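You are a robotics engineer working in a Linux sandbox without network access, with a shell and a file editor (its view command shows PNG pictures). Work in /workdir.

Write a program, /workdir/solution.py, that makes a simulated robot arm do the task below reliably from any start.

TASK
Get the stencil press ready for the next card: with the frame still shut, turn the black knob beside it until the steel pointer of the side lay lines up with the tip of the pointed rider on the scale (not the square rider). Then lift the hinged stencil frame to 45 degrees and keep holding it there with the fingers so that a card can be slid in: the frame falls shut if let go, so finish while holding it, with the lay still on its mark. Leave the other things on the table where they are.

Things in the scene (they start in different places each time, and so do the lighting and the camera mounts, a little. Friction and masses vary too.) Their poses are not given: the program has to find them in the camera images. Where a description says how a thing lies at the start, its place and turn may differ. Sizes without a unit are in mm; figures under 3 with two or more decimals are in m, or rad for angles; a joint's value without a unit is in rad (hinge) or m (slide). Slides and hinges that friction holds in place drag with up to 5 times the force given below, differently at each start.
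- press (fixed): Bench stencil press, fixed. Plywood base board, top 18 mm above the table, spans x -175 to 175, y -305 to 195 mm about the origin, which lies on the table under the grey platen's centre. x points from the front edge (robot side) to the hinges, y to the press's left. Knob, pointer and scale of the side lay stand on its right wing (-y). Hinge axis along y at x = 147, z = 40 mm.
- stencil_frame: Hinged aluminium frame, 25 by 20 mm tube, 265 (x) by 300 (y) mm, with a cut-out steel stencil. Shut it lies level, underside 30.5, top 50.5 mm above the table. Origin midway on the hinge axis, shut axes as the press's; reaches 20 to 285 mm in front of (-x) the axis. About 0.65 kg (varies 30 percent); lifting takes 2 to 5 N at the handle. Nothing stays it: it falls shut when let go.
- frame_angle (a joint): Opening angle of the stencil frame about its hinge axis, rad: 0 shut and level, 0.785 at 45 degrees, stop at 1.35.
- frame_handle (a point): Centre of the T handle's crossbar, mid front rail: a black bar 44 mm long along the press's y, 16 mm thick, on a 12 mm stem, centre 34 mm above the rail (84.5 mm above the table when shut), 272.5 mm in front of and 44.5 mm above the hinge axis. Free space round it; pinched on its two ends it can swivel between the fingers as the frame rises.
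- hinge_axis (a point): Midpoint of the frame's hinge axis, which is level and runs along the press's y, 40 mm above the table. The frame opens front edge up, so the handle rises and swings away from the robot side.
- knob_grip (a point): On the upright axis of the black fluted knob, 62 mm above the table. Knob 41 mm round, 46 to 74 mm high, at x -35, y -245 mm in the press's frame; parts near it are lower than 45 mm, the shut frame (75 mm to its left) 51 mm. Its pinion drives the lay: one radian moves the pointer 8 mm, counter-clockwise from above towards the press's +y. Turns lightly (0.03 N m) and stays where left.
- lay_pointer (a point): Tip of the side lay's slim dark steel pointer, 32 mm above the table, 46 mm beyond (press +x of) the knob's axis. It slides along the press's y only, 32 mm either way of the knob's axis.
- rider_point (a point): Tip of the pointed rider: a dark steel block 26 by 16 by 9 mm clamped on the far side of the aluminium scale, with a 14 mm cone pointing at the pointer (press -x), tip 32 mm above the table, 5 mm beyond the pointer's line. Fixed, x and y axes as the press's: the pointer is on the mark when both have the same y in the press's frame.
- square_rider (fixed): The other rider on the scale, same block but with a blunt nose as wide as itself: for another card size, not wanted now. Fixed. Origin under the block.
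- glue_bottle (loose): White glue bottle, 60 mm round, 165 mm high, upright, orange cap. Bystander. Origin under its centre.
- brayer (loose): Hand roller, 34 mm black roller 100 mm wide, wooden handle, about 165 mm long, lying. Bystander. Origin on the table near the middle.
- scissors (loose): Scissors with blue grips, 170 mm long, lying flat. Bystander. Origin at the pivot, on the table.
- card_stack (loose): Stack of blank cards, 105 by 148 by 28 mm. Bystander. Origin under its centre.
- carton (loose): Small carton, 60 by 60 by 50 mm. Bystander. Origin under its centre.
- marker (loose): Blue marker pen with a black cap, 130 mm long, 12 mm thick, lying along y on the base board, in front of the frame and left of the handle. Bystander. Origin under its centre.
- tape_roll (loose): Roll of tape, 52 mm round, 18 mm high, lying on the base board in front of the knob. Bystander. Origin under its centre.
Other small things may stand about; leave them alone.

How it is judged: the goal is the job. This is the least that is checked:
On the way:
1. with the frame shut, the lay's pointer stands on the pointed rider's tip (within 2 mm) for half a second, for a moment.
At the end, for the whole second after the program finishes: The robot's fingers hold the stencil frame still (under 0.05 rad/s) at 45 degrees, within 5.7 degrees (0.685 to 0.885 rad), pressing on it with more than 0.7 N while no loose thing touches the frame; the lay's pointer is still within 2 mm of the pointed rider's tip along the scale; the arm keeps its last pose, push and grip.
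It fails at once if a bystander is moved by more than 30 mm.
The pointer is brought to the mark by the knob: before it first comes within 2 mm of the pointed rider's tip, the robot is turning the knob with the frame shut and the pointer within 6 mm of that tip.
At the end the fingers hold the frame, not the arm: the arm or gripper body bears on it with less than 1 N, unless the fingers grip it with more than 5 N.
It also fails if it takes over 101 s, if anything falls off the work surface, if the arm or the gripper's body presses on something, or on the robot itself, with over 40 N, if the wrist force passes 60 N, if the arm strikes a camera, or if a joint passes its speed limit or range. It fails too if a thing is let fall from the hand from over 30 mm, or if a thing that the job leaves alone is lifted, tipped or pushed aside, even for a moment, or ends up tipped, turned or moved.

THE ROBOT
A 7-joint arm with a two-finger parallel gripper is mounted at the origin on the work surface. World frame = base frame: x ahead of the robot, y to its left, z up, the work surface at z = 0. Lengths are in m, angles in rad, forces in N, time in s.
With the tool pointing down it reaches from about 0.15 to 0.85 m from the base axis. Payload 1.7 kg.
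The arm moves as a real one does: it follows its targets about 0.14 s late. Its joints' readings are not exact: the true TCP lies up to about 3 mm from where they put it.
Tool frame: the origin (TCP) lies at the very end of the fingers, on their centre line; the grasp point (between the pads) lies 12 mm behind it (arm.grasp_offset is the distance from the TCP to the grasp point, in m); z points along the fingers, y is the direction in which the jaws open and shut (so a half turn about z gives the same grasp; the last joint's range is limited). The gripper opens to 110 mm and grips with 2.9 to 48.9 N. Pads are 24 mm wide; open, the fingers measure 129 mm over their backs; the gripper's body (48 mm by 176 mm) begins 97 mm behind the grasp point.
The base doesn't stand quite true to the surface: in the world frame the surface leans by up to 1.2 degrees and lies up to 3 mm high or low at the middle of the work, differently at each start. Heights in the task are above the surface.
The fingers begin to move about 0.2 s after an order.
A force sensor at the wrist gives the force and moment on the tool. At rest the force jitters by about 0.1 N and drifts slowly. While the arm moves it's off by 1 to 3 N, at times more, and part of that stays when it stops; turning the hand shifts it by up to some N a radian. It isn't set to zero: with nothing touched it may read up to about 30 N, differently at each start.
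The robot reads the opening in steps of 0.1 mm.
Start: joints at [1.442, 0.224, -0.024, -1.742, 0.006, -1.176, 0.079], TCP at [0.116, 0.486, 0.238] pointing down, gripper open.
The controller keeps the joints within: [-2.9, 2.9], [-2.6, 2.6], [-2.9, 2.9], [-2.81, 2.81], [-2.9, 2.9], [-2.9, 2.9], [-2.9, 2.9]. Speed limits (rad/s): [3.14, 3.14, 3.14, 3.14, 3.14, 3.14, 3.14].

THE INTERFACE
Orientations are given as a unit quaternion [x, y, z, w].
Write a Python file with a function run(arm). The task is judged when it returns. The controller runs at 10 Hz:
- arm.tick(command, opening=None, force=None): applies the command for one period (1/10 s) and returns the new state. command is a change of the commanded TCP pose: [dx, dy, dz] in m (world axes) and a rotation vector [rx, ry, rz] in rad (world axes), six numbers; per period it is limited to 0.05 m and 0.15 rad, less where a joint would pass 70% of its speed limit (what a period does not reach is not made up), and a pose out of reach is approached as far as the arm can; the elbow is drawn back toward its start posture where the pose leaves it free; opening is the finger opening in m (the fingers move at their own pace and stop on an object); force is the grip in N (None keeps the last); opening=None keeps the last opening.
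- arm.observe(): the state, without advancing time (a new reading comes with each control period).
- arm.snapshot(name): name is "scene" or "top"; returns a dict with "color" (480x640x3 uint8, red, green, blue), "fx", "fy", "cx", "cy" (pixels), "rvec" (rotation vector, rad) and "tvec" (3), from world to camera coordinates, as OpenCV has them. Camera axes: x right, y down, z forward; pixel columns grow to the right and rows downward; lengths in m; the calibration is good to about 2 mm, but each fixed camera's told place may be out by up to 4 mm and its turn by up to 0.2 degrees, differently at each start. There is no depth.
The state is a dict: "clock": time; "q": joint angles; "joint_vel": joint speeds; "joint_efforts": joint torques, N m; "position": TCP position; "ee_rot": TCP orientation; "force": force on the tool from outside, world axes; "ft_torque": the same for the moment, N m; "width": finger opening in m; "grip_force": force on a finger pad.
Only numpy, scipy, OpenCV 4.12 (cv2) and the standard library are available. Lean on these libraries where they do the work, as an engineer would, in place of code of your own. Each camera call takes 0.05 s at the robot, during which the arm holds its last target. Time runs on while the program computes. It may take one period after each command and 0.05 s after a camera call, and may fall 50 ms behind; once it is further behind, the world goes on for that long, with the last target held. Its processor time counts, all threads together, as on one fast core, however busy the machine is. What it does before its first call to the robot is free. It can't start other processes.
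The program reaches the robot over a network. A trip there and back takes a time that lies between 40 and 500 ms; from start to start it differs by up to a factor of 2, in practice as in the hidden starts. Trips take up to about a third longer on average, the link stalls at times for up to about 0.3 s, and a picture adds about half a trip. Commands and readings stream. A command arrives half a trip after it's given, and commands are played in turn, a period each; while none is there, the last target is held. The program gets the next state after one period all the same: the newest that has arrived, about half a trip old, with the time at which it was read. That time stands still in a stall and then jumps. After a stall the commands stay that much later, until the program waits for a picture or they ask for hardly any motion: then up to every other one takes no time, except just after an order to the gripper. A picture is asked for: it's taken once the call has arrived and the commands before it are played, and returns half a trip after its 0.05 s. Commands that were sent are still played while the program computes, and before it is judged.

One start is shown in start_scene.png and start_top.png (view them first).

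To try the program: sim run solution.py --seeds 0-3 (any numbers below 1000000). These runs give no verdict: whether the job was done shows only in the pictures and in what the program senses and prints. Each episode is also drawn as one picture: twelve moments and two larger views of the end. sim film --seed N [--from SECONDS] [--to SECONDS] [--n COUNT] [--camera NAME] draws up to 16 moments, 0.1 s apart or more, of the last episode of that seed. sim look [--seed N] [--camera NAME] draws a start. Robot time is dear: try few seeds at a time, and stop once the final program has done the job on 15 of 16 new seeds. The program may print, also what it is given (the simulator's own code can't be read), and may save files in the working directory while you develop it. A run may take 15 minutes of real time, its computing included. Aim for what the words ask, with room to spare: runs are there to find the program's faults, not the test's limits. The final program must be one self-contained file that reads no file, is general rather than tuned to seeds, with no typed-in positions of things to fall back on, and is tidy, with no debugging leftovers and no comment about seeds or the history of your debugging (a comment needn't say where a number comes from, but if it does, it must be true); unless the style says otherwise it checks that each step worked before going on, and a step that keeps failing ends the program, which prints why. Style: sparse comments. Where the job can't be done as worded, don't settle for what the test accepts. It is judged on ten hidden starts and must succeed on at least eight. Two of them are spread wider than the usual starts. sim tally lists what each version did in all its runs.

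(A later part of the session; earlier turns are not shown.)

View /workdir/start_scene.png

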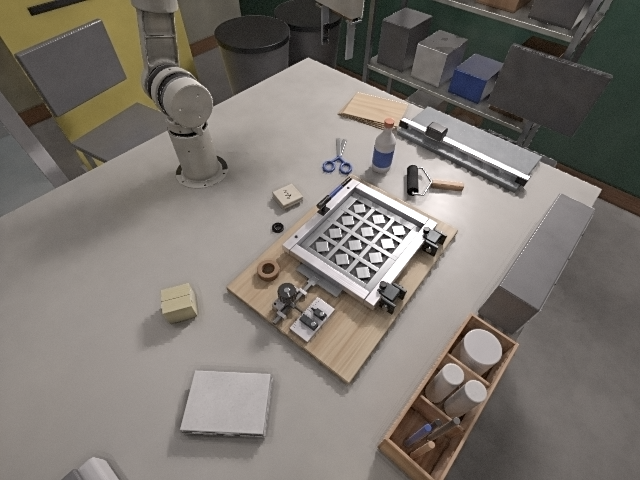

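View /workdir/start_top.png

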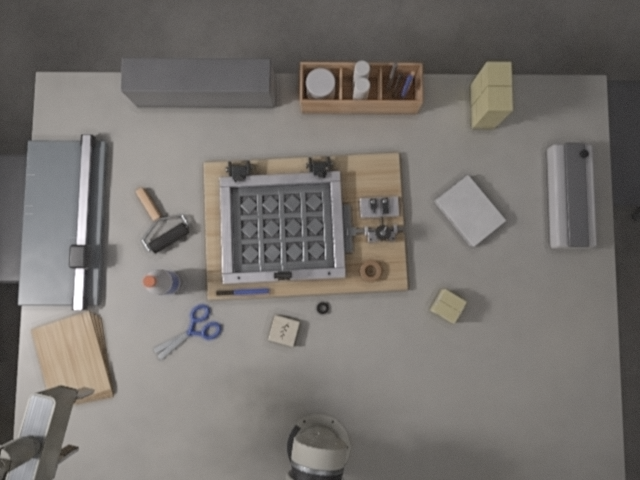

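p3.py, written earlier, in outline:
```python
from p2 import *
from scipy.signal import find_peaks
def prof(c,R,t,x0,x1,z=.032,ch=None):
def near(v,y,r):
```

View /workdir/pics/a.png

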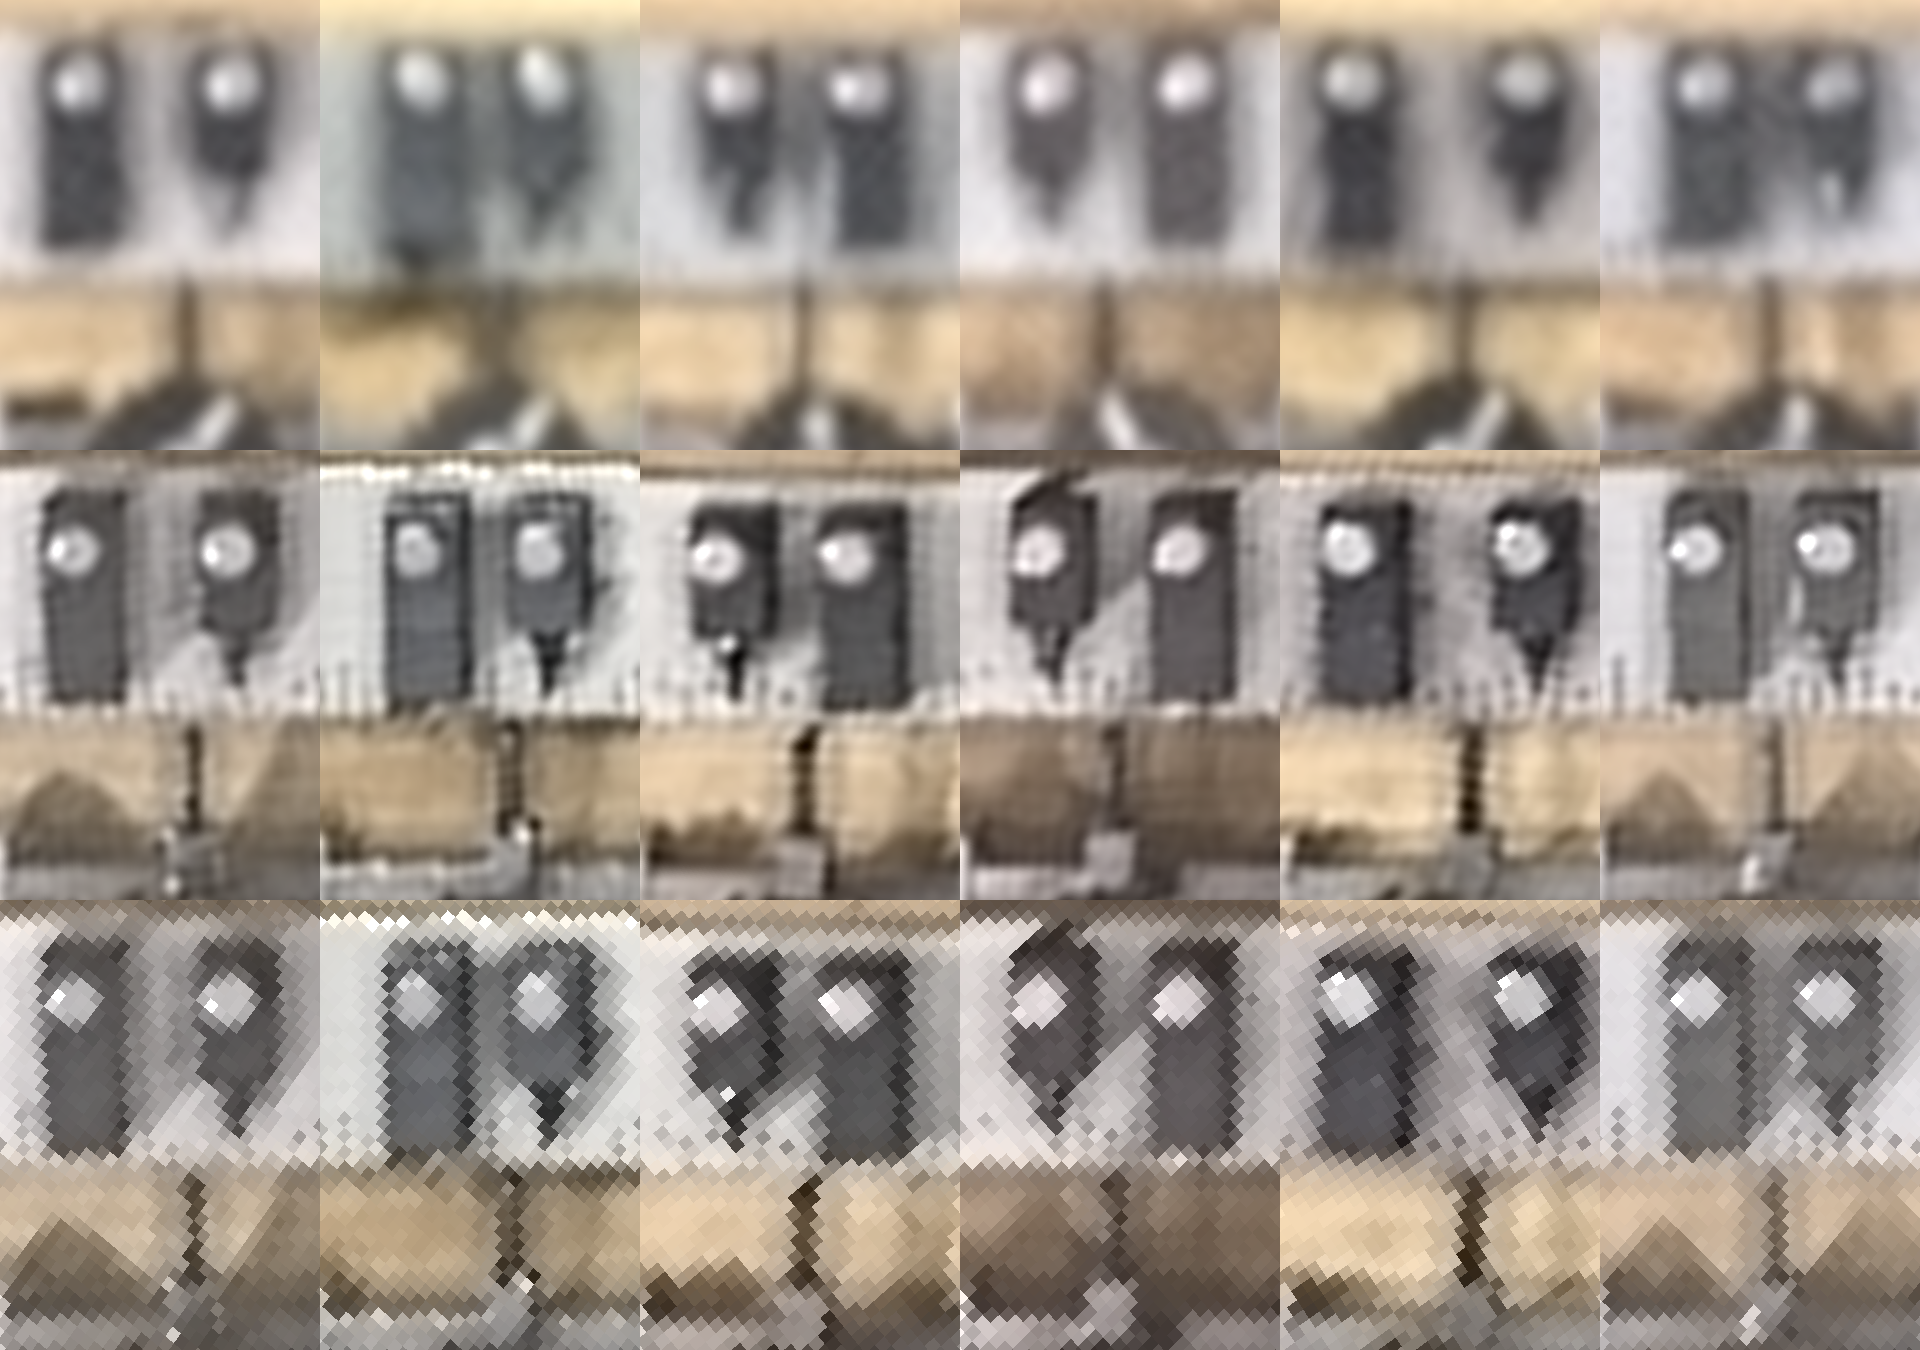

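```bash
cd /workdir; cat > p4.py <<'E'
from p3 import *
def plate(c,R,t,z):
    ys=np.arange(-.06,.0601,.00025)
    im=samp(c,(grid(np.linspace(.02,.055,30),ys,z)+[0,-.245,0])@R.T+t).mean(0)
    o=[]
    for p in (im[:,2],):
        g=gaussian_filter1d(p,4,order=1);a=peak(ys[ys<-.042],g[ys<-.042])[0];b=peak(ys[ys>.042],-g[ys>.042])[0]
        o+=[(a+b)/2*1e3,(b-a)*1e3]
    return o
if __name__=='__main__':
    np.set_printoptions(precision=2,suppress=True,linewidth=200)
    A=[]
    for o in load():
        R,t,cs,_,_=fit(o,'l');r=[]
        for c in cs:
            v=lay(c,R,t);pl,w=plate(c,R,t,.0275)
            r.append([pl,w,v[1]-pl,v[7]-pl,v[8]-pl,v[10],v[8]-pl-v[10],cap(c,R,t)[1]*1e3-pl])
        A.append(r);print(np.array(r).ravel())
    A=np.array(A);print('plate w rider sq ptr idx ptr-idx cap');print(A.mean(0),A.std(0),sep='\n');d=A[:,0]-A[:,1];print(d.mean(0),d.std(0))
E
python3 p4.py 2>/dev/null
```

```text
[ -0.1   96.12 -13.95  15.9   -5.37  -4.91  -0.46   0.26  -1.22  96.73 -14.74  16.49  -5.63  -5.08  -0.56   0.4 ]
[ -5.5  103.99  -8.65  16.4    0.02  -5.12   5.14   6.26  -1.73  94.4  -12.27  12.    -5.29  -4.63  -0.65   0.39]
[  0.1   96.38  11.86 -18.75  -3.7   -3.64  -0.06   1.56  -0.49  94.5   13.51 -16.93  -2.34  -2.51   0.17   0.06]
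[  0.51  96.21  13.97 -16.62  -5.06  -3.84  -1.22   0.46   0.78  95.59  14.79 -15.97  -3.8   -3.38  -0.42  -0.41]
[  0.44  97.13  12.31 -15.52  -0.96  -0.36  -0.6    0.36  -0.46  95.62  13.47 -12.6   -0.32   0.26  -0.57  -0.39]
[  0.55  96.15 -12.11  11.7   -1.11  -0.48  -0.63   0.81   0.32  96.15 -12.08  12.76  -1.04  -0.41  -0.63   0.35]
[ -0.33  95.44  14.41 -13.09   3.32   2.95   0.36   0.79  -1.67  95.86  15.15 -12.93   2.14   3.26  -1.12   0.5 ]
[ -0.27  95.67 -13.13  15.16  -2.9   -2.57  -0.33   0.13  -1.23  96.51 -12.86  16.09  -3.24  -2.28  -0.97  -0.53]
[  0.14  96.92 -16.16  14.87  -0.2    0.02  -0.22   0.88  -1.    95.99 -15.67  15.26  -0.52   0.56  -1.08   0.62]
[  0.91  95.63 -18.51  15.51  -5.82  -4.42  -1.4    0.41   1.91 103.62 -21.1   12.92  -7.89  -4.35  -3.54  -3.88]
[  1.09  97.02 -13.07  14.82  -1.64  -0.21  -1.43   0.52   1.83  95.79 -11.53  16.39  -0.37  -0.03  -0.34   0.54]
[ -0.05  95.2  -16.3   10.64  -2.25  -1.81  -0.44   0.37  -0.72  95.7  -15.49  10.84  -2.52  -1.88  -0.63   0.45]
plate w rider sq ptr idx ptr-idx cap
[[-0.21 96.82 -4.94  4.25 -2.14 -2.03 -0.11  1.07]
 [-0.31 96.37 -4.9   4.53 -2.57 -1.71 -0.86 -0.16]]
[[ 1.65  2.24 13.01 14.45  2.52  2.37  1.66  1.61]
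 [ 1.2   2.28 13.74 13.68  2.67  2.4   0.87  1.19]]
[ 0.1   0.45 -0.04 -0.28  0.43 -0.33  0.76  1.23] [1.37 3.69 1.56 1.88 1.77 0.34 1.75 1.81]
```

```bash
cd /workdir; cat > solution.py <<'E'
"""Set the stencil press's side lay to the pointed rider, then hold the frame at 45 degrees."""
import cv2
import numpy as np
from scipy.ndimage import gaussian_filter1d
from scipy.optimize import least_squares
from scipy.spatial.transform import Rotation as Rot

# Geometry in the press's own frame, m.
BOARD_X, BOARD_Y, BOARD_Z = (-0.175, 0.175), (-0.305, 0.195), 0.018
KNOB = np.array([-0.035, -0.245, 0.062])
KNOB_WIDTH, KNOB_TOP = 0.041, 0.075
LAY_Z, LAY_PER_RAD = 0.032, 0.008
HINGE = np.array([0.147, 0.0, 0.040])
HANDLE_ARM = np.array([-0.2725, 0.0, 0.0445])
HANDLE_WIDTH = 0.044
OPEN_ANGLE = np.pi / 4

DT = 0.1
TRAVEL_Z = 0.26
LAY_TOLERANCE = 0.0007
X, Y, Z = np.eye(3)


class Failure(Exception):
    pass


def peak(xs, values):
    """Place and height of the maximum, interpolated between samples."""
    k = int(np.clip(np.argmax(values), 1, len(values) - 2))
    a, b, c = values[k - 1:k + 2]
    bend = a - 2 * b + c
    shift = np.clip(0.5 * (a - c) / bend, -1, 1) if bend < 0 else 0.0
    return xs[k] + shift * (xs[1] - xs[0]), b


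def grid(xs, ys, z):
    gx, gy = np.meshgrid(xs, ys, indexing="ij")
    return np.stack([gx, gy, np.full_like(gx, z)], -1)


class Pose:
    def __init__(self, rot, origin):
        self.rot, self.origin = rot, np.array(origin, float)

    def __call__(self, points):
        return np.asarray(points) @ self.rot.as_matrix().T + self.origin


class View:
    """A picture with its camera's pose, in whichever frame is convenient."""

    def __init__(self, image, focal, centre, rot, eye):
        self.image, self.focal, self.centre, self.rot, self.eye = image, focal, centre, rot, eye

    @classmethod
    def take(cls, arm, name, count=2):
        shots = [arm.snapshot(name) for _ in range(count)]
        s = shots[0]
        rot = cv2.Rodrigues(np.asarray(s["rvec"], float))[0]
        image = np.mean([shot["color"] for shot in shots], 0).astype(np.float32)
        return cls(image, np.array([s["fx"], s["fy"]]), np.array([s["cx"], s["cy"]]),
                   rot, -rot.T @ np.ravel(s["tvec"]))

    def seen_from(self, pose, error=np.zeros(6)):
        turn = pose.rot.as_matrix()
        return View(self.image, self.focal, self.centre,
                    self.rot @ Rot.from_rotvec(error[3:]).as_matrix() @ turn,
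                    turn.T @ (self.eye + error[:3] - pose.origin))

    def project(self, points):
        p = (points - self.eye) @ self.rot.T
        return p[..., :2] / p[..., 2:] * self.focal + self.centre

    def on_plane(self, pixels, z):
        rays = np.c_[(pixels - self.centre) / self.focal, np.ones(len(pixels))] @ self.rot
        return self.eye + rays * ((z - self.eye[2]) / rays[:, 2])[:, None]

    def sample(self, points):
        uv = self.project(points).astype(np.float32)
        return cv2.remap(self.image, uv[..., 0], uv[..., 1], cv2.INTER_CUBIC)


def rough_press_pose(top):
    """The plywood patch in the top view that best matches the board's size."""
    xs, ys = np.arange(0.1, 1.0, 0.004), np.arange(-0.65, 0.65, 0.004)
    image = top.sample(grid(xs, ys, BOARD_Z))
    warmth = (image[..., 0] - image[..., 2]) / (image.sum(-1) + 1)
    size = np.array([np.ptp(BOARD_X), np.ptp(BOARD_Y)])
    found = []
    for level in np.arange(0.04, 0.15, 0.015):
        for trim in (1, 3):
            mask = cv2.morphologyEx((warmth > level).astype(np.uint8), cv2.MORPH_OPEN,
                                    np.ones((trim, trim), np.uint8))
            for contour in cv2.findContours(mask, cv2.RETR_LIST, cv2.CHAIN_APPROX_SIMPLE)[0]:
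                points = np.c_[xs[contour[:, 0, 1]], ys[contour[:, 0, 0]]].astype(np.float32)
                centre, (a, b), angle = cv2.minAreaRect(points)
                found.append((np.abs(np.sort([a, b]) - size).sum(), centre, angle + 90 * (a > b)))
    if not found or min(found)[0] > 0.04:
        raise Failure("no board of the press's size in the top view")
    _, centre, angle = min(found)
    rot = Rot.from_euler("z", (angle + 90) % 180 - 90, degrees=True)
    return Pose(rot, np.r_[centre, 0] - rot.apply([0, np.mean(BOARD_Y), 0]))


def board_edges(view, reach):
    """Points of the board's outline: model point, outward normal, pixel where it is seen."""
    (x0, x1), (y0, y1) = BOARD_X, BOARD_Y
    across = np.arange(-reach - 0.004, reach + 0.00401, 0.0005)
    along = np.linspace(-0.015, 0.015, 15)
    found = []
    for a, b, normal in (((x0, y0), (x0, y1), -X), ((x1, y0), (x1, y1), X),
                         ((x0, y0), (x1, y0), -Y), ((x0, y1), (x1, y1), Y)):
        z = 0.0 if (view.eye[:2] - a) @ normal[:2] > 0 else BOARD_Z
        for share in np.linspace(0.08, 0.92, 14):
            point = (1 - share) * np.r_[a, z] + share * np.r_[b, z]
            strip = view.sample(point + across[:, None, None] * normal
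                                + along[None, :, None] * np.cross(Z, normal)).mean(1)
            warmth = (strip[:, 0] - strip[:, 2]) / (strip.sum(1).mean() + 1)
            drop = -gaussian_filter1d(warmth, 3, order=1, mode="nearest")
            offset, strength = peak(across[8:-8], drop[8:-8])
            if strength > 0.002 and abs(offset) < reach - 0.001:
                found.append((point, normal, view.project(point + offset * normal)))
    if len(found) < 14:
        raise Failure("too little of the board's outline is visible")
    return [np.array(column) for column in zip(*found)]


def locate_press(views):
    """Fit the press's pose and the cameras' mounting errors to the board's outline."""
    rough = rough_press_pose(views[0])
    x = np.r_[rough.origin, rough.rot.as_rotvec(), np.zeros(14)]
    spread = np.r_[0.0025, 0.01, 0.01, np.full(14, 0.002)]

    def unpack(x):
        pose = Pose(Rot.from_rotvec(x[3:6]), x[:3])
        return pose, [view.seen_from(pose, error) for view, error in zip(views, x[6:18].reshape(2, 6))]

    def misfit(x):
        return np.concatenate([((view.on_plane(pixels, points[:, 2]) - points) * normals).sum(1) - bloom
                               for view, (points, normals, pixels), bloom
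                               in zip(unpack(x)[1], edges, x[18:])])

    def residuals(x):
        mm = misfit(x) / 0.001
        return np.r_[0.5 * np.sign(mm) * np.sqrt(np.log1p(mm ** 2)), np.r_[x[2:5], x[6:]] / spread]

    for reach in (0.018, 0.008, 0.006):
        edges = [board_edges(view, reach) for view in unpack(x)[1]]
        x = least_squares(residuals, x, x_scale=0.001, max_nfev=30).x
    if np.median(np.abs(misfit(x))) > 0.0015:
        raise Failure("the board's outline does not fit the pictures")
    return unpack(x)


SCALE_Y = np.arange(-0.046, 0.04601, 0.00025)


def scale_profile(view, x0, x1):
    """Colour along the scale, averaged over a band of the press's x."""
    return view.sample(grid(np.linspace(x0, x1, 15), KNOB[1] + SCALE_Y, LAY_Z)).mean(0)


def peak_near(values, y, reach):
    near = np.abs(SCALE_Y - y) < reach
    return peak(SCALE_Y[near], values[near])[0]


def find_rider(view):
    """Centre of the pointed rider's block, and how much more pointed it looks than the other."""
    blocks = scale_profile(view, 0.031, 0.039).mean(1)
    noses = scale_profile(view, 0.018, 0.025).mean(1)
    slope = gaussian_filter1d(blocks, 4, order=1)
    half = 0.008 + 0.0045 * abs(view.eye[1] - KNOB[1]) / (view.eye[2] - LAY_Z)
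    score = (np.interp(SCALE_Y + half, SCALE_Y, slope) - np.interp(SCALE_Y - half, SCALE_Y, slope))
    score[np.abs(SCALE_Y) > 0.035] = -np.inf
    riders = []
    for _ in range(2):
        y = SCALE_Y[score.argmax()]
        score[np.abs(SCALE_Y - y) < 0.017] = -np.inf
        y = (peak_near(-slope, y - half, 0.003) + peak_near(slope, y + half, 0.003)) / 2
        away = np.abs(SCALE_Y - y)
        riders.append((noses[np.abs(away - 0.005) < 0.0012].mean() / blocks[away < 0.005].mean(), y))
    (blunt, _), (pointed, y) = sorted(riders)
    return y, pointed / blunt


def find_pointer(view, expected, reach):
    ridge = gaussian_filter1d(scale_profile(view, -0.006, 0.006)[:, 0], 5, order=2)
    return peak_near(ridge, expected, reach)


def find_knob(view):
    """Offset of the knob's bright cap from its nominal place, and the angle of its index line."""
    span = np.arange(-0.03, 0.0301, 0.0005)
    top = np.r_[KNOB[:2], KNOB_TOP]
    image = view.sample(top + grid(span, span, 0)).mean(-1)
    radius = np.hypot(*np.meshgrid(span[24:-24], span[24:-24]))
    cap, ring = radius < 0.006, (radius > 0.008) & (radius < 0.017)
    match = cv2.matchTemplate(image, (cap / cap.sum() - ring / ring.sum()).astype(np.float32), cv2.TM_CCORR)
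    i, j = np.unravel_index(match.argmax(), match.shape)
    offset = np.array([peak(span[36:-36], match[:, j])[0], peak(span[36:-36], match[i])[0], 0])
    angles = np.arange(-np.pi, np.pi, 0.02)
    spokes = np.linspace(0.009, 0.016, 8)[:, None, None] * np.c_[np.cos(angles), np.sin(angles), 0 * angles]
    brightness = view.sample(top + offset + spokes).mean((0, 2))
    return offset, peak(angles, gaussian_filter1d(brightness, 5, mode="wrap"))[0]


def wrap(angle):
    return (angle + np.pi) % (2 * np.pi) - np.pi


class Hand:
    """Streams smooth motions and keeps track of the commanded pose."""

    def __init__(self, arm):
        self.arm = arm
        self.state = arm.observe()
        self.position, self.rot = self.measured()

    def measured(self):
        return np.array(self.state["position"]), Rot.from_quat(self.state["ee_rot"])

    def step(self, position=None, rot=None, **gripper):
        position = self.position if position is None else position
        rot = self.rot if rot is None else rot
        command = np.r_[position - self.position, (rot * self.rot.inv()).as_rotvec()]
        self.state = self.arm.tick(command, **gripper)
        self.position, self.rot = np.array(position), rot

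    def rest(self, ticks):
        """Hold still and return the mean force."""
        forces = []
        for _ in range(ticks):
            self.step()
            forces.append(self.state["force"])
        return np.mean(forces, 0)

    def settle(self):
        """Wait until the commands are played and the arm is at rest."""
        self.arm.snapshot("top")
        self.rest(2)
        for _ in range(15):
            if np.abs(self.state["joint_vel"]).max() < 0.015:
                break
            self.step()

    def move(self, position, rot=None, speed=0.25, spin=0.9):
        start, start_rot = self.position, self.rot
        turn = np.zeros(3) if rot is None else (rot * start_rot.inv()).as_rotvec()
        seconds = max(np.linalg.norm(position - start) / speed, np.linalg.norm(turn) / spin, 0.2)
        for s in ramp(seconds):
            self.step(start + s * (position - start), Rot.from_rotvec(s * turn) * start_rot)

    def grip(self, opening, force):
        self.step(opening=opening, force=force)
        self.arm.snapshot("top")
        self.rest(4)
        widths = []
        while len(widths) < 4 or (np.ptp(widths[-4:]) > 0.00025 and len(widths) < 30):
            self.step()
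            widths.append(self.state["width"])
        return widths[-1]


def ramp(seconds):
    """Progress per period of a move that starts and stops smoothly."""
    count = int(np.ceil(seconds / DT))
    return (1 - np.cos(np.pi * np.arange(1, count + 1) / count)) / 2


def tool_down(press, yaw):
    return press.rot * Rot.from_euler("xz", [np.pi, yaw])
E
cat > exp_tail.py <<'E'

import pickle,os
class Log:
    def __init__(s,arm): s.a=arm; s.L=[]; s.S=[]; s.grasp_offset=arm.grasp_offset
    def observe(s): return s.a.observe()
    def snapshot(s,n):
        r=s.a.snapshot(n); s.S.append((len(s.L),n,r)); return r
    def tick(s,c,**k):
        r=s.a.tick(c,**k); s.L.append((np.array(c),k,r)); return r
def exp(arm):
    np.set_printoptions(precision=4,suppress=True,linewidth=200)
    press,views=locate_press([View.take(arm,n) for n in ('top','scene')])
    gap=find_rider(views[1])[0]-find_pointer(views[1],0,.034)
    h=Hand(arm); turn=gap/LAY_PER_RAD; print(gap,turn)
    def rep(t,f0=0):
        p,r=h.measured(); print(t,'%.1f'%h.state['clock'],'e',(p-h.position)*1e3,(r*h.rot.inv()).as_rotvec(),'w',h.state['width'],'g %.1f'%h.state['grip_force'],'F',(h.rest(2)-f0).round(1),'q',h.state['q'].round(2))
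    y0=-.35-turn/2; y1=y0+np.sign(turn)*np.pi/2
    k=press(KNOB-.006*Z); up=press.rot.apply(Z)
    h.step(opening=.07)
    h.move(np.r_[k[:2],TRAVEL_Z],tool_down(press,y1),speed=.2,spin=.6); h.settle(); rep('over')
    h.move(k+.04*up,speed=.12); h.move(k,speed=.03); h.settle(); rep('down')
    for y in (y1,y0):
        h.move(h.position,tool_down(press,y)); h.settle(); f0=h.rest(3); jaw=h.rot.apply(Y); print('jaw',jaw)
        h.grip(0,8); rep('grip',f0)
        for i in range(4):
            f=(h.rest(2)-f0)@jaw
            h.move(h.position+np.sign(f)*jaw*max(.0004,(h.state['width']-.041)/2)); h.settle(); rep(' c',f0)
        if y==y1: h.grip(.06,8)
    h.grip(0,22); rep('firm',f0)
    p=h.position
    for s in ramp(abs(turn)/.6): h.step(p,tool_down(press,y0+s*turn))
    h.settle(); rep('turned',f0)
    h.grip(.07,10); rep('open',f0); shift=p-k; print('shift',shift)
    h.move(p+.09*up,speed=.12)
    b=press(HINGE+HANDLE_ARM-.014*Z)+shift
    h.move(b+.08*up,tool_down(press,0),speed=.2); h.settle(); rep('hover')
    for v,n in zip(views,('top','scene')):
        r=find_rider(v); v.image=View.take(arm,n).image; print(n,r,find_rider(v),find_pointer(v,0,.034),find_knob(v))
    h.move(b+.03*up,speed=.1); h.move(b,speed=.03); h.settle(); f0=h.rest(3)
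    h.grip(0,8); rep('grip',f0); jaw=h.rot.apply(Y)
    for i in range(2):
        f=(h.rest(2)-f0)@jaw
        h.move(h.position+np.sign(f)*jaw*max(.0004,(h.state['width']-.044)/2)); h.settle(); rep(' c',f0)
    h.grip(0,20); rep('firm',f0); p=h.position
    for a0 in (0,1,2):
        for s in ramp(2):
            h.step(p+press.rot.apply(Rot.from_euler('y',(a0+s)*OPEN_ANGLE/3).apply(HANDLE_ARM)-HANDLE_ARM))
        h.settle(); rep('lift',f0)
    View.take(arm,'top',1);View.take(arm,'scene',1)
def run(arm):
    a=Log(arm)
    try: exp(a)
    finally: pickle.dump((a.L,a.S),open('data/e%03d.pkl'%len([f for f in os.listdir('data') if f[0]=='e']),'wb'))
E
cat solution.py exp_tail.py > exp.py; sim run exp.py --seeds 0
```

```text
seed 0: ran (57.31 s, 0.09 s of it while the program computed)
  peaks (forces smoothed over 0.04 s; joint_speed as a share of its limit): {'wrist_N': 10.64, 'joint_speed': 0.39}
  printed:
    -0.009101089518517264 -1.1376361898146579
    over 7.9 e [0.1045 0.292  0.5732] [-0.0013 -0.0001 -0.    ] w 0.06996 g 0.0 F [  3.5   6.  -11.6] q [-0.12  0.34 -0.22 -1.56  0.08 -1.26  1.17]
    down 11.4 e [0.1641 0.2546 0.6707] [-0.0014 -0.0002 -0.0001] w 0.06996 g 0.0 F [  3.2   5.6 -11.8] q [-0.25  0.52 -0.06 -1.81  0.05 -0.81  1.2 ]
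    jaw [-0.9991 -0.043  -0.0018]
    grip 13.7 e [2.4729 0.364  0.6899] [-0.0022 -0.0051  0.0008] w 0.038902 g 8.0 F [ 5.3 -0.9 -4. ] q [-0.27  0.52 -0.03 -1.82  0.03 -0.8   1.22]
     c 14.8 e [2.0796 0.3301 0.6872] [-0.0022 -0.0045  0.0007] w 0.038902 g 8.0 F [ 4.8 -0.7 -3.5] q [-0.27  0.52 -0.02 -1.82  0.02 -0.8   1.22]
     c 15.9 e [1.6697 0.3057 0.6739] [-0.0021 -0.0038  0.0007] w 0.038902 g 8.0 F [ 4.9 -0.8 -3.1] q [-0.28  0.52 -0.01 -1.82  0.02 -0.8   1.23]
     c 17.0 e [1.2679 0.2888 0.6749] [-0.002  -0.003   0.0006] w 0.038796 g 8.0 F [ 4.7 -0.6 -2.2] q [-0.28  0.52 -0.01 -1.82  0.02 -0.8   1.23]
     c 18.0 e [0.8688 0.2709 0.6869] [-0.0019 -0.0022  0.0004] w 0.038796 g 8.0 F [ 4.7 -0.8 -1.9] q [-0.28  0.52 -0.01 -1.82  0.01 -0.8   1.23]
    jaw [ 0.0431 -0.9991 -0.0064]
    grip 24.6 e [ 0.1539 -0.1655  0.5823] [-0.0006 -0.0017 -0.0002] w 0.038902 g 8.0 F [ 0.2 -3.4 -1.2] q [-0.36  0.5   0.09 -1.84 -0.05 -0.8  -0.28]
     c 25.7 e [0.1341 0.2796 0.5863] [-0.     -0.0014 -0.    ] w 0.038902 g 8.0 F [ 0.7 -4.5 -1.8] q [-0.34  0.5   0.07 -1.84 -0.04 -0.8  -0.3 ]
     c 26.8 e [0.1094 0.6958 0.5641] [ 0.0005 -0.0011  0.0002] w 0.038902 g 8.0 F [ 0.2 -2.7 -0.6] q [-0.33  0.51  0.05 -1.83 -0.02 -0.8  -0.31]
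     c 28.0 e [0.0908 1.0393 0.5386] [ 0.001  -0.0009  0.0004] w 0.038796 g 8.0 F [-0.9  2.6  2.1] q [-0.32  0.51  0.04 -1.83 -0.01 -0.81 -0.32]
     c 29.1 e [0.0945 0.6113 0.5239] [ 0.0005 -0.0009  0.0002] w 0.038796 g 8.0 F [-0.3  4.8  1.7] q [-0.31  0.51  0.03 -1.83 -0.01 -0.81 -0.32]
    firm 30.4 e [0.1124 0.6066 0.5236] [ 0.0004 -0.0013  0.0001] w 0.03869 g 22.0 F [-0.6  5.   2.4] q [-0.3   0.51  0.02 -1.82 -0.   -0.81 -0.33]
    turned 33.1 e [0.4476 1.5002 0.317 ] [0.0001 0.     0.0008] w 0.03869 g 22.0 F [-2.7  6.9  5.8] q [-0.15  0.56 -0.18 -1.78  0.14 -0.82  0.69]
    open 34.5 e [-0.1287  0.285   0.6035] [-0.001   0.     -0.0001] w 0.06996 g 0.0 F [-0.3 -1.   0.2] q [-0.2   0.54 -0.12 -1.79  0.09 -0.81  0.73]
    shift [ 0.0016 -0.0007 -0.    ]
    hover 38.9 e [0.2083 0.3251 0.5636] [-0.0002 -0.0016 -0.    ] w 0.06996 g 0.0 F [  4.3   6.2 -11.4] q [ 0.18  0.24  0.05 -1.95 -0.01 -0.95  0.41]
    top (np.float64(-0.014235626934096189), np.float32(2.1487856)) (np.float64(-0.0141510562598705), np.float32(2.2769074)) -0.014959124971181126 (array([ 0.0005, -0.0001,  0.    ]), np.float64(-1.6901538171344466))
    scene (np.float64(-0.01589279663935301), np.float32(2.21727)) (np.float64(-0.01569017881155011), np.float32(2.1596136)) -0.01618398154526946 (array([ 0.001, -0.001,  0.   ]), np.float64(-1.7350210179858871))
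    grip 43.6 e [0.0368 0.3281 0.4958] [-0.0002 -0.0012 -0.0001] w 0.04399 g 8.0 F [-0.9  0.3 -0.2] q [ 0.23  0.37 -0.02 -2.01  0.02 -0.75  0.38]
     c 44.7 e [-0.0423 -0.0546  0.5002] [-0.0006 -0.001  -0.0002] w 0.04399 g 8.0 F [-1.2 -1.4 -1.6] q [ 0.24  0.37 -0.02 -2.01  0.02 -0.76  0.38]
     c 45.8 e [0.0283 0.364  0.5146] [-0.0002 -0.001  -0.    ] w 0.04399 g 8.0 F [-0.6 -1.9 -3.4] q [ 0.24  0.37 -0.03 -2.01  0.02 -0.76  0.38]
    firm 47.2 e [0.0406 0.3541 0.5409] [-0.0002 -0.0012  0.    ] w 0.043884 g 20.0 F [-1.4 -1.3 -3. ] q [ 0.25  0.37 -0.04 -2.01  0.03 -0.76  0.37]
    lift 49.8 e [-0.0927  0.031   0.4436] [-0.0004 -0.0008 -0.0007] w 0.043884 g 20.0 F [-2.8 -3.6 -3.6] q [ 0.23  0.31 -0.04 -1.89  0.02 -0.94  0.36]
    lift 52.6 e [ 0.7366 -0.2913  1.5427] [-0.0007 -0.0041 -0.    ] w 0.043884 g 20.0 F [-1.3 -4.8 -4.5] q [ 0.19  0.3  -0.02 -1.73  0.01 -1.1   0.34]
    lift 55.2 e [ 0.2968 -0.2635  1.1042] [-0.0008 -0.0026 -0.0002] w 0.043884 g 20.0 F [-2.  -4.4 -4.2] q [ 0.13  0.35  0.01 -1.53  0.   -1.25  0.32]
seed 0 drawn, picture: /workdir/pics/film_13_0.png
1 run
```

View /workdir/pics/film_13_0.png

```bash
cd /workdir; cat > v3.py <<'E'
import pickle,cv2,numpy as np,sys
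np.set_printoptions(precision=2,suppress=True,linewidth=200)
L,S=pickle.load(open('data/e000.pkl','rb'))
ims=[s[2]['color'] for s in S[-2:]]+[[s[2]['color'] for s in S if s[1]=='scene'][2]]
k=[i for i,s in enumerate(S) if s[1]=='scene'][2]; ims.append(S[k-1][2]['color'])
cv2.imwrite('pics/a.png',np.vstack([np.hstack(ims[:2]),np.hstack(ims[2:])])[...,::-1])
for c,k,s in L:
    if 11<s['clock']<15 or 23<s['clock']<34: print('%.2f'%s['clock'],k,s['position']*1e3,'%.1f'%(s['width']*1e3),s['force'],s['ft_torque'],np.abs(s['joint_vel']).max().round(3))
E
python3 v3.py
```

View /workdir/pics/a.png

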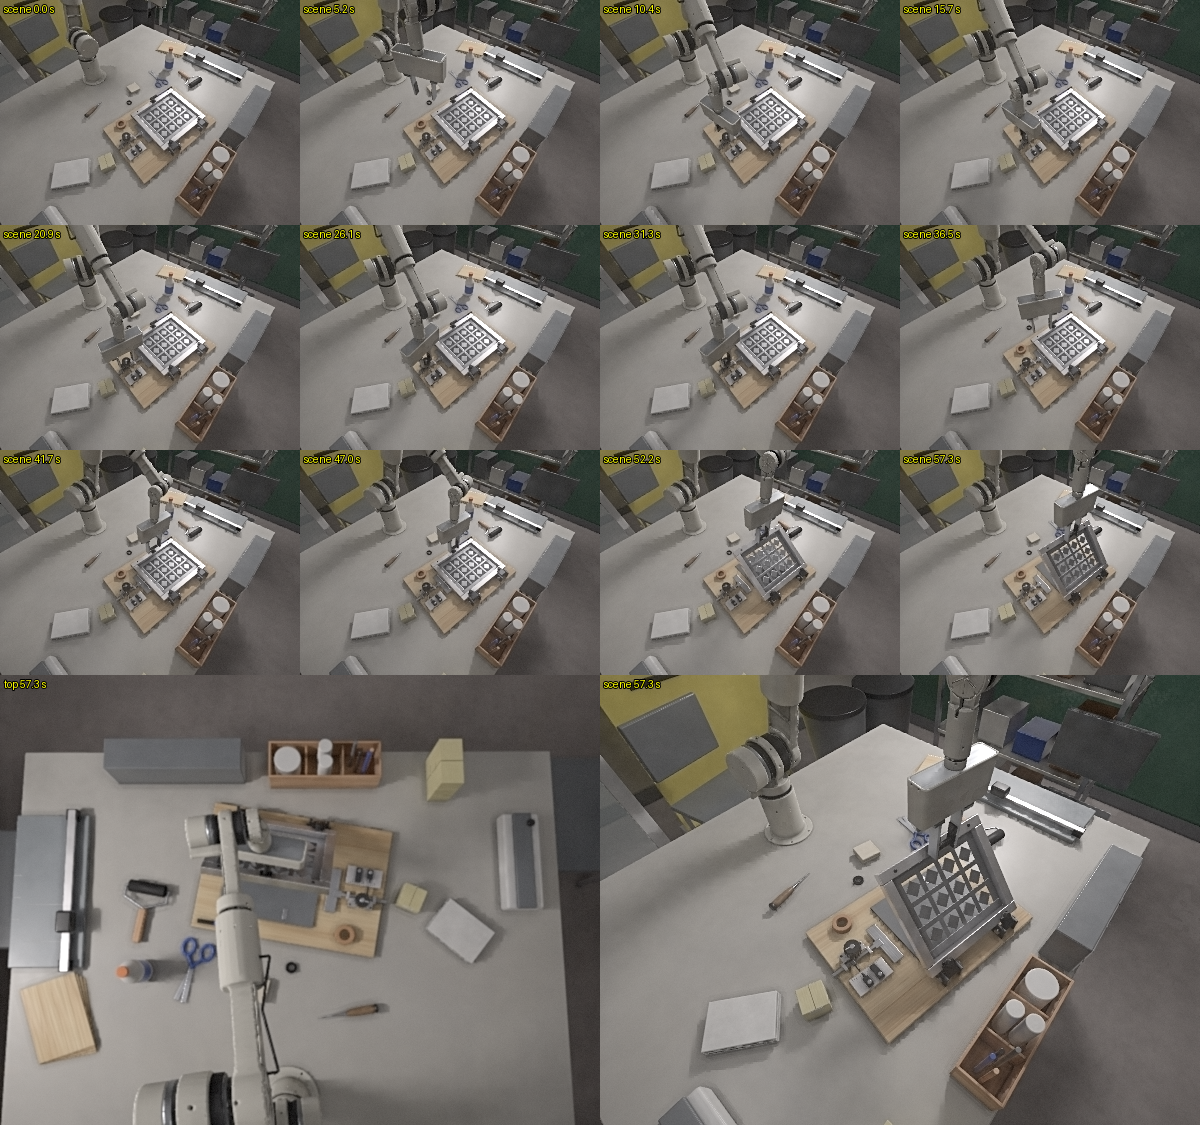

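```text
11.32 {} [ 510.58 -193.48   56.52] 70.0 [  3.18   5.53 -11.88] [ 0.21 -0.01  0.07] 0.002
11.41 {} [ 510.6  -193.49   56.51] 70.0 [  3.35   5.51 -11.82] [0.22 0.   0.07] 0.004
11.52 {} [ 510.57 -193.47   56.4 ] 70.0 [  3.27   5.64 -11.88] [0.21 0.01 0.08] 0.018
11.62 {} [ 510.49 -193.41   56.17] 70.0 [  3.2    5.66 -11.78] [ 0.21 -0.    0.07] 0.022
11.72 {} [ 510.39 -193.38   55.93] 70.0 [  3.35   5.62 -11.68] [ 0.2  -0.01  0.06] 0.021
11.81 {} [ 510.3  -193.39   55.74] 70.0 [  3.41   5.67 -11.68] [ 0.2  -0.    0.06] 0.018
12.18 {} [ 510.5  -193.45   56.28] 70.0 [  3.58   5.74 -11.74] [ 0.21 -0.    0.06] 0.002
12.28 {} [ 510.51 -193.46   56.35] 70.0 [  3.53   5.69 -11.84] [ 0.21 -0.    0.06] 0.004
12.38 {} [ 510.52 -193.45   56.38] 70.0 [  3.48   5.92 -11.76] [ 0.22 -0.01  0.07] 0.014
12.48 {} [ 510.55 -193.42   56.39] 70.0 [  3.54   5.82 -11.64] [ 0.22 -0.01  0.07] 0.016
12.58 {} [ 510.55 -193.43   56.41] 70.0 [  3.59   5.8  -11.79] [ 0.22 -0.01  0.06] 0.015
12.68 {'opening': 0, 'force': 8} [ 510.53 -193.45   56.41] 70.0 [  3.58   5.8  -11.79] [ 0.22 -0.    0.06] 0.014
13.03 {} [ 510.53 -193.45   56.4 ] 58.8 [  3.58   5.77 -11.68] [ 0.22 -0.    0.06] 0.003
13.13 {} [ 510.58 -193.46   56.41] 43.4 [  2.41   5.97 -10.85] [ 0.26 -0.46  0.07] 0.141
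13.24 {} [ 512.9  -193.39   56.51] 38.9 [  9.45   4.66 -14.7 ] [-0.02 -1.15  0.04] 0.007
13.34 {} [ 512.92 -193.39   56.51] 38.9 [  7.91   5.21 -14.45] [ 0.1  -0.84  0.06] 0.009
13.44 {} [ 512.91 -193.39   56.52] 38.9 [  8.46   5.17 -15.63] [ 0.08 -1.    0.07] 0.011
13.54 {} [ 512.91 -193.39   56.52] 38.9 [  8.42   5.07 -15.38] [ 0.09 -0.99  0.06] 0.011
13.64 {} [ 512.9  -193.38   56.52] 38.9 [  8.67   4.99 -15.63] [ 0.07 -1.02  0.06] 0.013
13.74 {} [ 512.91 -193.38   56.53] 38.9 [  8.79   4.98 -15.63] [ 0.07 -1.02  0.06] 0.011
13.84 {} [ 512.91 -193.39   56.53] 38.9 [  8.79   4.96 -15.78] [ 0.06 -1.05  0.05] 0.009
13.94 {} [ 512.91 -193.38   56.53] 38.9 [  8.79   4.97 -15.77] [ 0.06 -1.07  0.06] 0.011
14.04 {} [ 512.9  -193.4    56.52] 38.9 [  8.89   5.03 -15.82] [ 0.04 -1.09  0.05] 0.013
14.14 {} [ 512.9  -193.39   56.52] 38.9 [  9.02   4.9  -16.02] [ 0.03 -1.1   0.05] 0.012
14.24 {} [ 512.91 -193.4    56.53] 38.9 [  9.08   4.91 -15.89] [ 0.02 -1.1   0.06] 0.01
14.34 {} [ 512.92 -193.39   56.54] 38.9 [  8.98   4.82 -16.02] [ 0.04 -1.11  0.05] 0.01
14.70 {} [ 512.91 -193.39   56.52] 38.9 [  8.41   5.03 -14.69] [ 0.09 -0.99  0.07] 0.002
14.80 {} [ 512.91 -193.4    56.52] 38.9 [  8.3    5.06 -14.89] [ 0.1  -0.98  0.06] 0.004
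14.90 {} [ 512.91 -193.39   56.53] 38.9 [  8.08   5.07 -15.09] [ 0.09 -0.95  0.07] 0.005
14.99 {} [ 512.91 -193.4    56.53] 38.9 [  8.54   5.15 -15.37] [ 0.08 -1.    0.06] 0.008
23.07 {} [ 512.12 -193.37   56.4 ] 60.0 [  4.04   6.62 -11.63] [ 0.12 -0.12 -0.02] 0.061
23.17 {} [ 512.13 -193.37   56.41] 60.0 [  4.2    6.69 -11.65] [ 0.11 -0.11 -0.03] 0.061
23.27 {} [ 512.14 -193.37   56.42] 60.0 [  4.22   6.67 -11.74] [ 0.12 -0.12 -0.03] 0.056
23.37 {} [ 512.14 -193.38   56.41] 60.0 [  4.23   6.72 -11.49] [ 0.11 -0.12 -0.02] 0.054
23.47 {} [ 512.13 -193.37   56.41] 60.0 [  4.14   6.61 -11.68] [ 0.11 -0.11 -0.03] 0.05
23.57 {'opening': 0, 'force': 8} [ 512.13 -193.38   56.41] 60.0 [  4.25   6.67 -11.68] [ 0.11 -0.11 -0.02] 0.052
23.93 {} [ 512.16 -193.36   56.4 ] 46.3 [  4.27   6.65 -11.79] [ 0.1  -0.1  -0.03] 0.005
24.03 {} [ 512.2  -193.86   56.43] 38.9 [  4.08   5.6  -11.66] [ 0.03 -0.06  0.01] 0.009
24.13 {} [ 512.19 -193.87   56.43] 38.9 [  4.41   5.21 -12.11] [-0.12 -0.1   0.  ] 0.031
24.23 {} [ 512.21 -193.85   56.43] 38.9 [  4.2    5.03 -12.  ] [-0.15 -0.08  0.  ] 0.04
24.33 {} [ 512.2  -193.86   56.43] 38.9 [  4.2    4.66 -11.99] [-0.18 -0.06 -0.01] 0.041
24.43 {} [ 512.2  -193.85   56.43] 38.9 [  4.2    4.39 -12.  ] [-0.26 -0.05  0.01] 0.042
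24.53 {} [ 512.19 -193.84   56.42] 38.9 [  4.24   3.96 -12.33] [-0.33 -0.08  0.  ] 0.036
24.63 {} [ 512.19 -193.84   56.42] 38.9 [  4.29   3.76 -12.65] [-0.41 -0.1  -0.01] 0.04
24.73 {} [ 512.18 -193.83   56.43] 38.9 [  4.31   3.35 -12.69] [-0.49 -0.12 -0.01] 0.034
24.83 {} [ 512.2  -193.81   56.42] 38.9 [  4.43   3.16 -12.89] [-0.55 -0.13 -0.02] 0.033
24.93 {} [ 512.19 -193.82   56.43] 38.9 [  4.55   2.85 -13.14] [-0.61 -0.16 -0.01] 0.035
25.03 {} [ 512.19 -193.8    56.43] 38.9 [  4.72   2.56 -13.29] [-0.68 -0.19 -0.  ] 0.032
25.13 {} [ 512.19 -193.79   56.42] 38.9 [  4.8    2.2  -13.53] [-0.74 -0.2  -0.02] 0.031
25.23 {} [ 512.19 -193.79   56.42] 38.9 [  4.94   1.75 -13.68] [-0.8  -0.22 -0.01] 0.029
25.59 {} [ 512.17 -193.79   56.41] 38.9 [  4.88   2.08 -13.3 ] [-0.78 -0.21 -0.03] 0.005
25.69 {} [ 512.18 -193.8    56.42] 38.9 [  4.82   2.1  -13.37] [-0.78 -0.22 -0.03] 0.004
25.79 {} [ 512.18 -193.79   56.42] 38.9 [  4.86   2.05 -13.47] [-0.78 -0.22 -0.02] 0.02
25.89 {} [ 512.17 -193.78   56.41] 38.9 [  4.94   2.2  -13.39] [-0.77 -0.23 -0.02] 0.026
25.99 {} [ 512.18 -193.79   56.42] 38.9 [  4.86   2.02 -13.49] [-0.77 -0.23 -0.02] 0.024
26.09 {} [ 512.17 -193.78   56.41] 38.9 [  4.86   1.97 -13.43] [-0.78 -0.22 -0.03] 0.023
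26.19 {} [ 512.18 -193.78   56.42] 38.9 [  4.8    2.1  -13.46] [-0.76 -0.23 -0.04] 0.022
26.29 {} [ 512.17 -193.78   56.41] 38.9 [  4.94   2.08 -13.52] [-0.77 -0.22 -0.04] 0.021
26.66 {} [ 512.17 -193.78   56.39] 38.9 [  4.56   3.4  -12.41] [-0.53 -0.17 -0.04] 0.003
26.76 {} [ 512.18 -193.78   56.4 ] 38.9 [  4.54   3.46 -12.56] [-0.46 -0.17 -0.04] 0.003
26.86 {} [ 512.17 -193.8    56.4 ] 38.9 [  4.44   3.86 -12.28] [-0.39 -0.16 -0.05] 0.015
26.92 {} [ 512.18 -193.79   56.4 ] 38.9 [  4.43   4.03 -12.21] [-0.37 -0.14 -0.03] 0.017
26.92 {} [ 512.18 -193.79   56.4 ] 38.9 [  4.43   4.03 -12.21] [-0.37 -0.14 -0.03] 0.017
27.16 {} [ 512.17 -193.81   56.39] 38.9 [  4.13   4.67 -11.72] [-0.21 -0.09 -0.04] 0.006
27.26 {} [ 512.17 -193.8    56.39] 38.9 [  4.18   4.99 -11.63] [-0.16 -0.08 -0.05] 0.003
27.36 {} [ 512.18 -193.8    56.38] 38.9 [  4.04   5.25 -11.48] [-0.11 -0.07 -0.05] 0.011
27.92 {} [ 512.16 -193.83   56.36] 38.8 [ 3.6   7.86 -9.99] [ 0.46  0.02 -0.04] 0.003
28.02 {} [ 512.18 -193.84   56.37] 38.8 [ 3.51  8.5  -9.98] [ 0.56  0.02 -0.05] 0.004
28.12 {} [ 512.17 -193.85   56.37] 38.8 [ 3.37  8.91 -9.68] [ 0.65  0.04 -0.05] 0.01
28.22 {} [ 512.18 -193.84   56.37] 38.8 [ 3.26  9.56 -9.37] [ 0.78  0.07 -0.04] 0.015
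28.32 {} [ 512.18 -193.87   56.37] 38.8 [ 3.16 10.08 -9.2 ] [ 0.89  0.09 -0.03] 0.011
28.42 {} [ 512.17 -193.85   56.35] 38.8 [ 3.   10.58 -8.74] [ 1.    0.12 -0.04] 0.013
28.52 {} [ 512.18 -193.86   56.35] 38.8 [ 3.   10.87 -8.61] [ 1.1   0.13 -0.05] 0.012
28.62 {} [ 512.18 -193.87   56.35] 38.8 [ 2.95 11.49 -8.47] [ 1.2   0.15 -0.04] 0.014
28.98 {} [ 512.16 -193.86   56.36] 38.8 [ 4.11 11.13 -9.75] [ 1.13 -0.08 -0.04] 0.002
29.08 {} [ 512.16 -193.86   56.36] 38.8 [ 3.91 11.36 -9.6 ] [ 1.18 -0.06 -0.03] 0.004
29.18 {} [ 512.16 -193.86   56.36] 38.8 [  3.87  11.49 -10.16] [ 1.21 -0.07 -0.03] 0.007
29.28 {} [ 512.17 -193.86   56.36] 38.8 [ 3.87 11.49 -9.66] [ 1.25 -0.04 -0.03] 0.012
29.38 {'opening': 0, 'force': 22} [ 512.17 -193.88   56.36] 38.8 [ 3.9  11.52 -9.58] [ 1.25 -0.04 -0.02] 0.009
29.75 {} [ 512.17 -193.88   56.36] 38.7 [ 3.87 11.73 -9.42] [ 1.26 -0.01 -0.04] 0.003
29.85 {} [ 512.17 -193.86   56.36] 38.7 [ 3.88 11.75 -9.48] [ 1.26 -0.01 -0.02] 0.004
29.95 {} [ 512.16 -193.87   56.35] 38.7 [ 3.71 11.64 -9.5 ] [ 1.26 -0.01 -0.02] 0.006
30.05 {} [ 512.17 -193.87   56.35] 38.7 [ 3.73 11.85 -9.41] [ 1.28 -0.01 -0.02] 0.007
30.15 {} [ 512.17 -193.87   56.36] 38.7 [ 3.59 11.6  -9.24] [ 1.29  0.02 -0.02] 0.007
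30.15 {} [ 512.17 -193.87   56.36] 38.7 [ 3.59 11.6  -9.24] [ 1.29  0.02 -0.02] 0.007
30.35 {} [ 512.17 -193.88   56.36] 38.7 [ 3.65 11.78 -9.36] [ 1.29  0.03 -0.02] 0.007
30.44 {} [ 512.18 -193.87   56.36] 38.7 [ 3.59 11.73 -9.08] [ 1.28  0.02 -0.02] 0.003
30.55 {} [ 512.17 -193.87   56.35] 38.7 [ 3.58 11.54 -9.27] [ 1.28  0.02 -0.03] 0.006
30.65 {} [ 512.16 -193.87   56.34] 38.7 [ 3.65 11.84 -9.15] [ 1.28  0.03 -0.02] 0.008
30.75 {} [ 512.16 -193.87   56.34] 38.7 [ 3.48 11.8  -9.1 ] [ 1.29  0.04 -0.02] 0.008
30.85 {} [ 512.18 -193.86   56.35] 38.7 [ 3.61 11.84 -9.1 ] [ 1.3   0.05 -0.03] 0.008
30.94 {} [ 512.16 -193.86   56.35] 38.7 [ 3.36 11.69 -9.02] [ 1.3   0.05 -0.03] 0.007
31.05 {} [ 512.17 -193.86   56.35] 38.7 [ 3.32 11.89 -9.14] [1.3  0.07 0.02] 0.048
31.15 {} [ 512.17 -193.87   56.34] 38.7 [ 3.1  11.93 -8.67] [1.32 0.11 0.03] 0.151
31.25 {} [ 512.18 -193.82   56.33] 38.7 [ 3.13 12.39 -8.96] [1.37 0.18 0.03] 0.271
31.35 {} [ 512.17 -193.8    56.33] 38.7 [ 2.86 12.04 -8.4 ] [1.38 0.18 0.03] 0.394
31.45 {} [ 512.16 -193.74   56.32] 38.7 [ 2.3 12.1 -8. ] [1.38 0.18 0.04] 0.505
31.55 {} [ 512.17 -193.68   56.32] 38.7 [ 2.86 12.34 -8.09] [1.39 0.2  0.04] 0.603
31.65 {} [ 512.17 -193.61   56.29] 38.7 [ 2.94 12.71 -8.34] [1.43 0.19 0.05] 0.689
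31.74 {} [ 512.17 -193.54   56.29] 38.7 [ 2.68 13.28 -8.07] [1.44 0.2  0.05] 0.75
31.85 {} [ 512.2  -193.44   56.27] 38.7 [ 2.78 13.44 -8.68] [1.46 0.18 0.06] 0.795
31.95 {} [ 512.22 -193.38   56.26] 38.7 [ 2.09 12.57 -9.01] [1.47 0.2  0.05] 0.819
32.05 {} [ 512.24 -193.3    56.24] 38.7 [ 3.   13.25 -8.24] [1.5  0.2  0.07] 0.821
32.15 {} [ 512.29 -193.23   56.23] 38.7 [ 2.66 12.82 -8.3 ] [1.5  0.21 0.07] 0.8
32.25 {} [ 512.32 -193.15   56.22] 38.7 [ 3.59 12.84 -9.69] [1.53 0.19 0.07] 0.759
32.35 {} [ 512.36 -193.1    56.21] 38.7 [ 2.9  12.41 -9.49] [1.54 0.19 0.08] 0.697
32.45 {} [ 512.41 -193.05   56.21] 38.7 [ 2.94 12.83 -8.91] [1.55 0.18 0.09] 0.618
32.55 {} [ 512.43 -193.03   56.2 ] 38.7 [ 3.17 12.69 -8.91] [1.55 0.18 0.08] 0.521
33.02 {} [ 512.51 -192.98   56.15] 38.7 [ 2.15 13.65 -4.36] [1.76 0.39 0.09] 0.021
33.12 {} [ 512.51 -192.98   56.15] 38.7 [ 1.92 13.86 -4.33] [1.8  0.41 0.09] 0.012
33.23 {} [ 512.52 -192.97   56.16] 38.7 [ 1.1  13.82 -5.51] [1.8  0.63 0.09] 0.054
33.33 {} [ 512.52 -192.99   56.18] 38.7 [ 1.94 13.21 -6.26] [1.69 0.43 0.07] 0.062
33.42 {'opening': 0.07, 'force': 10} [ 512.51 -192.98   56.18] 38.7 [ 2.04 13.27 -6.1 ] [1.69 0.39 0.08] 0.066
33.78 {} [ 512.91 -196.24   56.28] 51.2 [  4.02   5.54 -11.38] [ 0.17 -0.02  0.04] 0.016
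33.88 {} [ 512.41 -196.34   56.2 ] 65.7 [  3.82   5.52 -11.32] [ 0.17 -0.01  0.04] 0.019
33.98 {} [ 512.39 -195.5    56.21] 69.4 [  3.77   5.74 -11.32] [ 0.17 -0.01  0.05] 0.055
```

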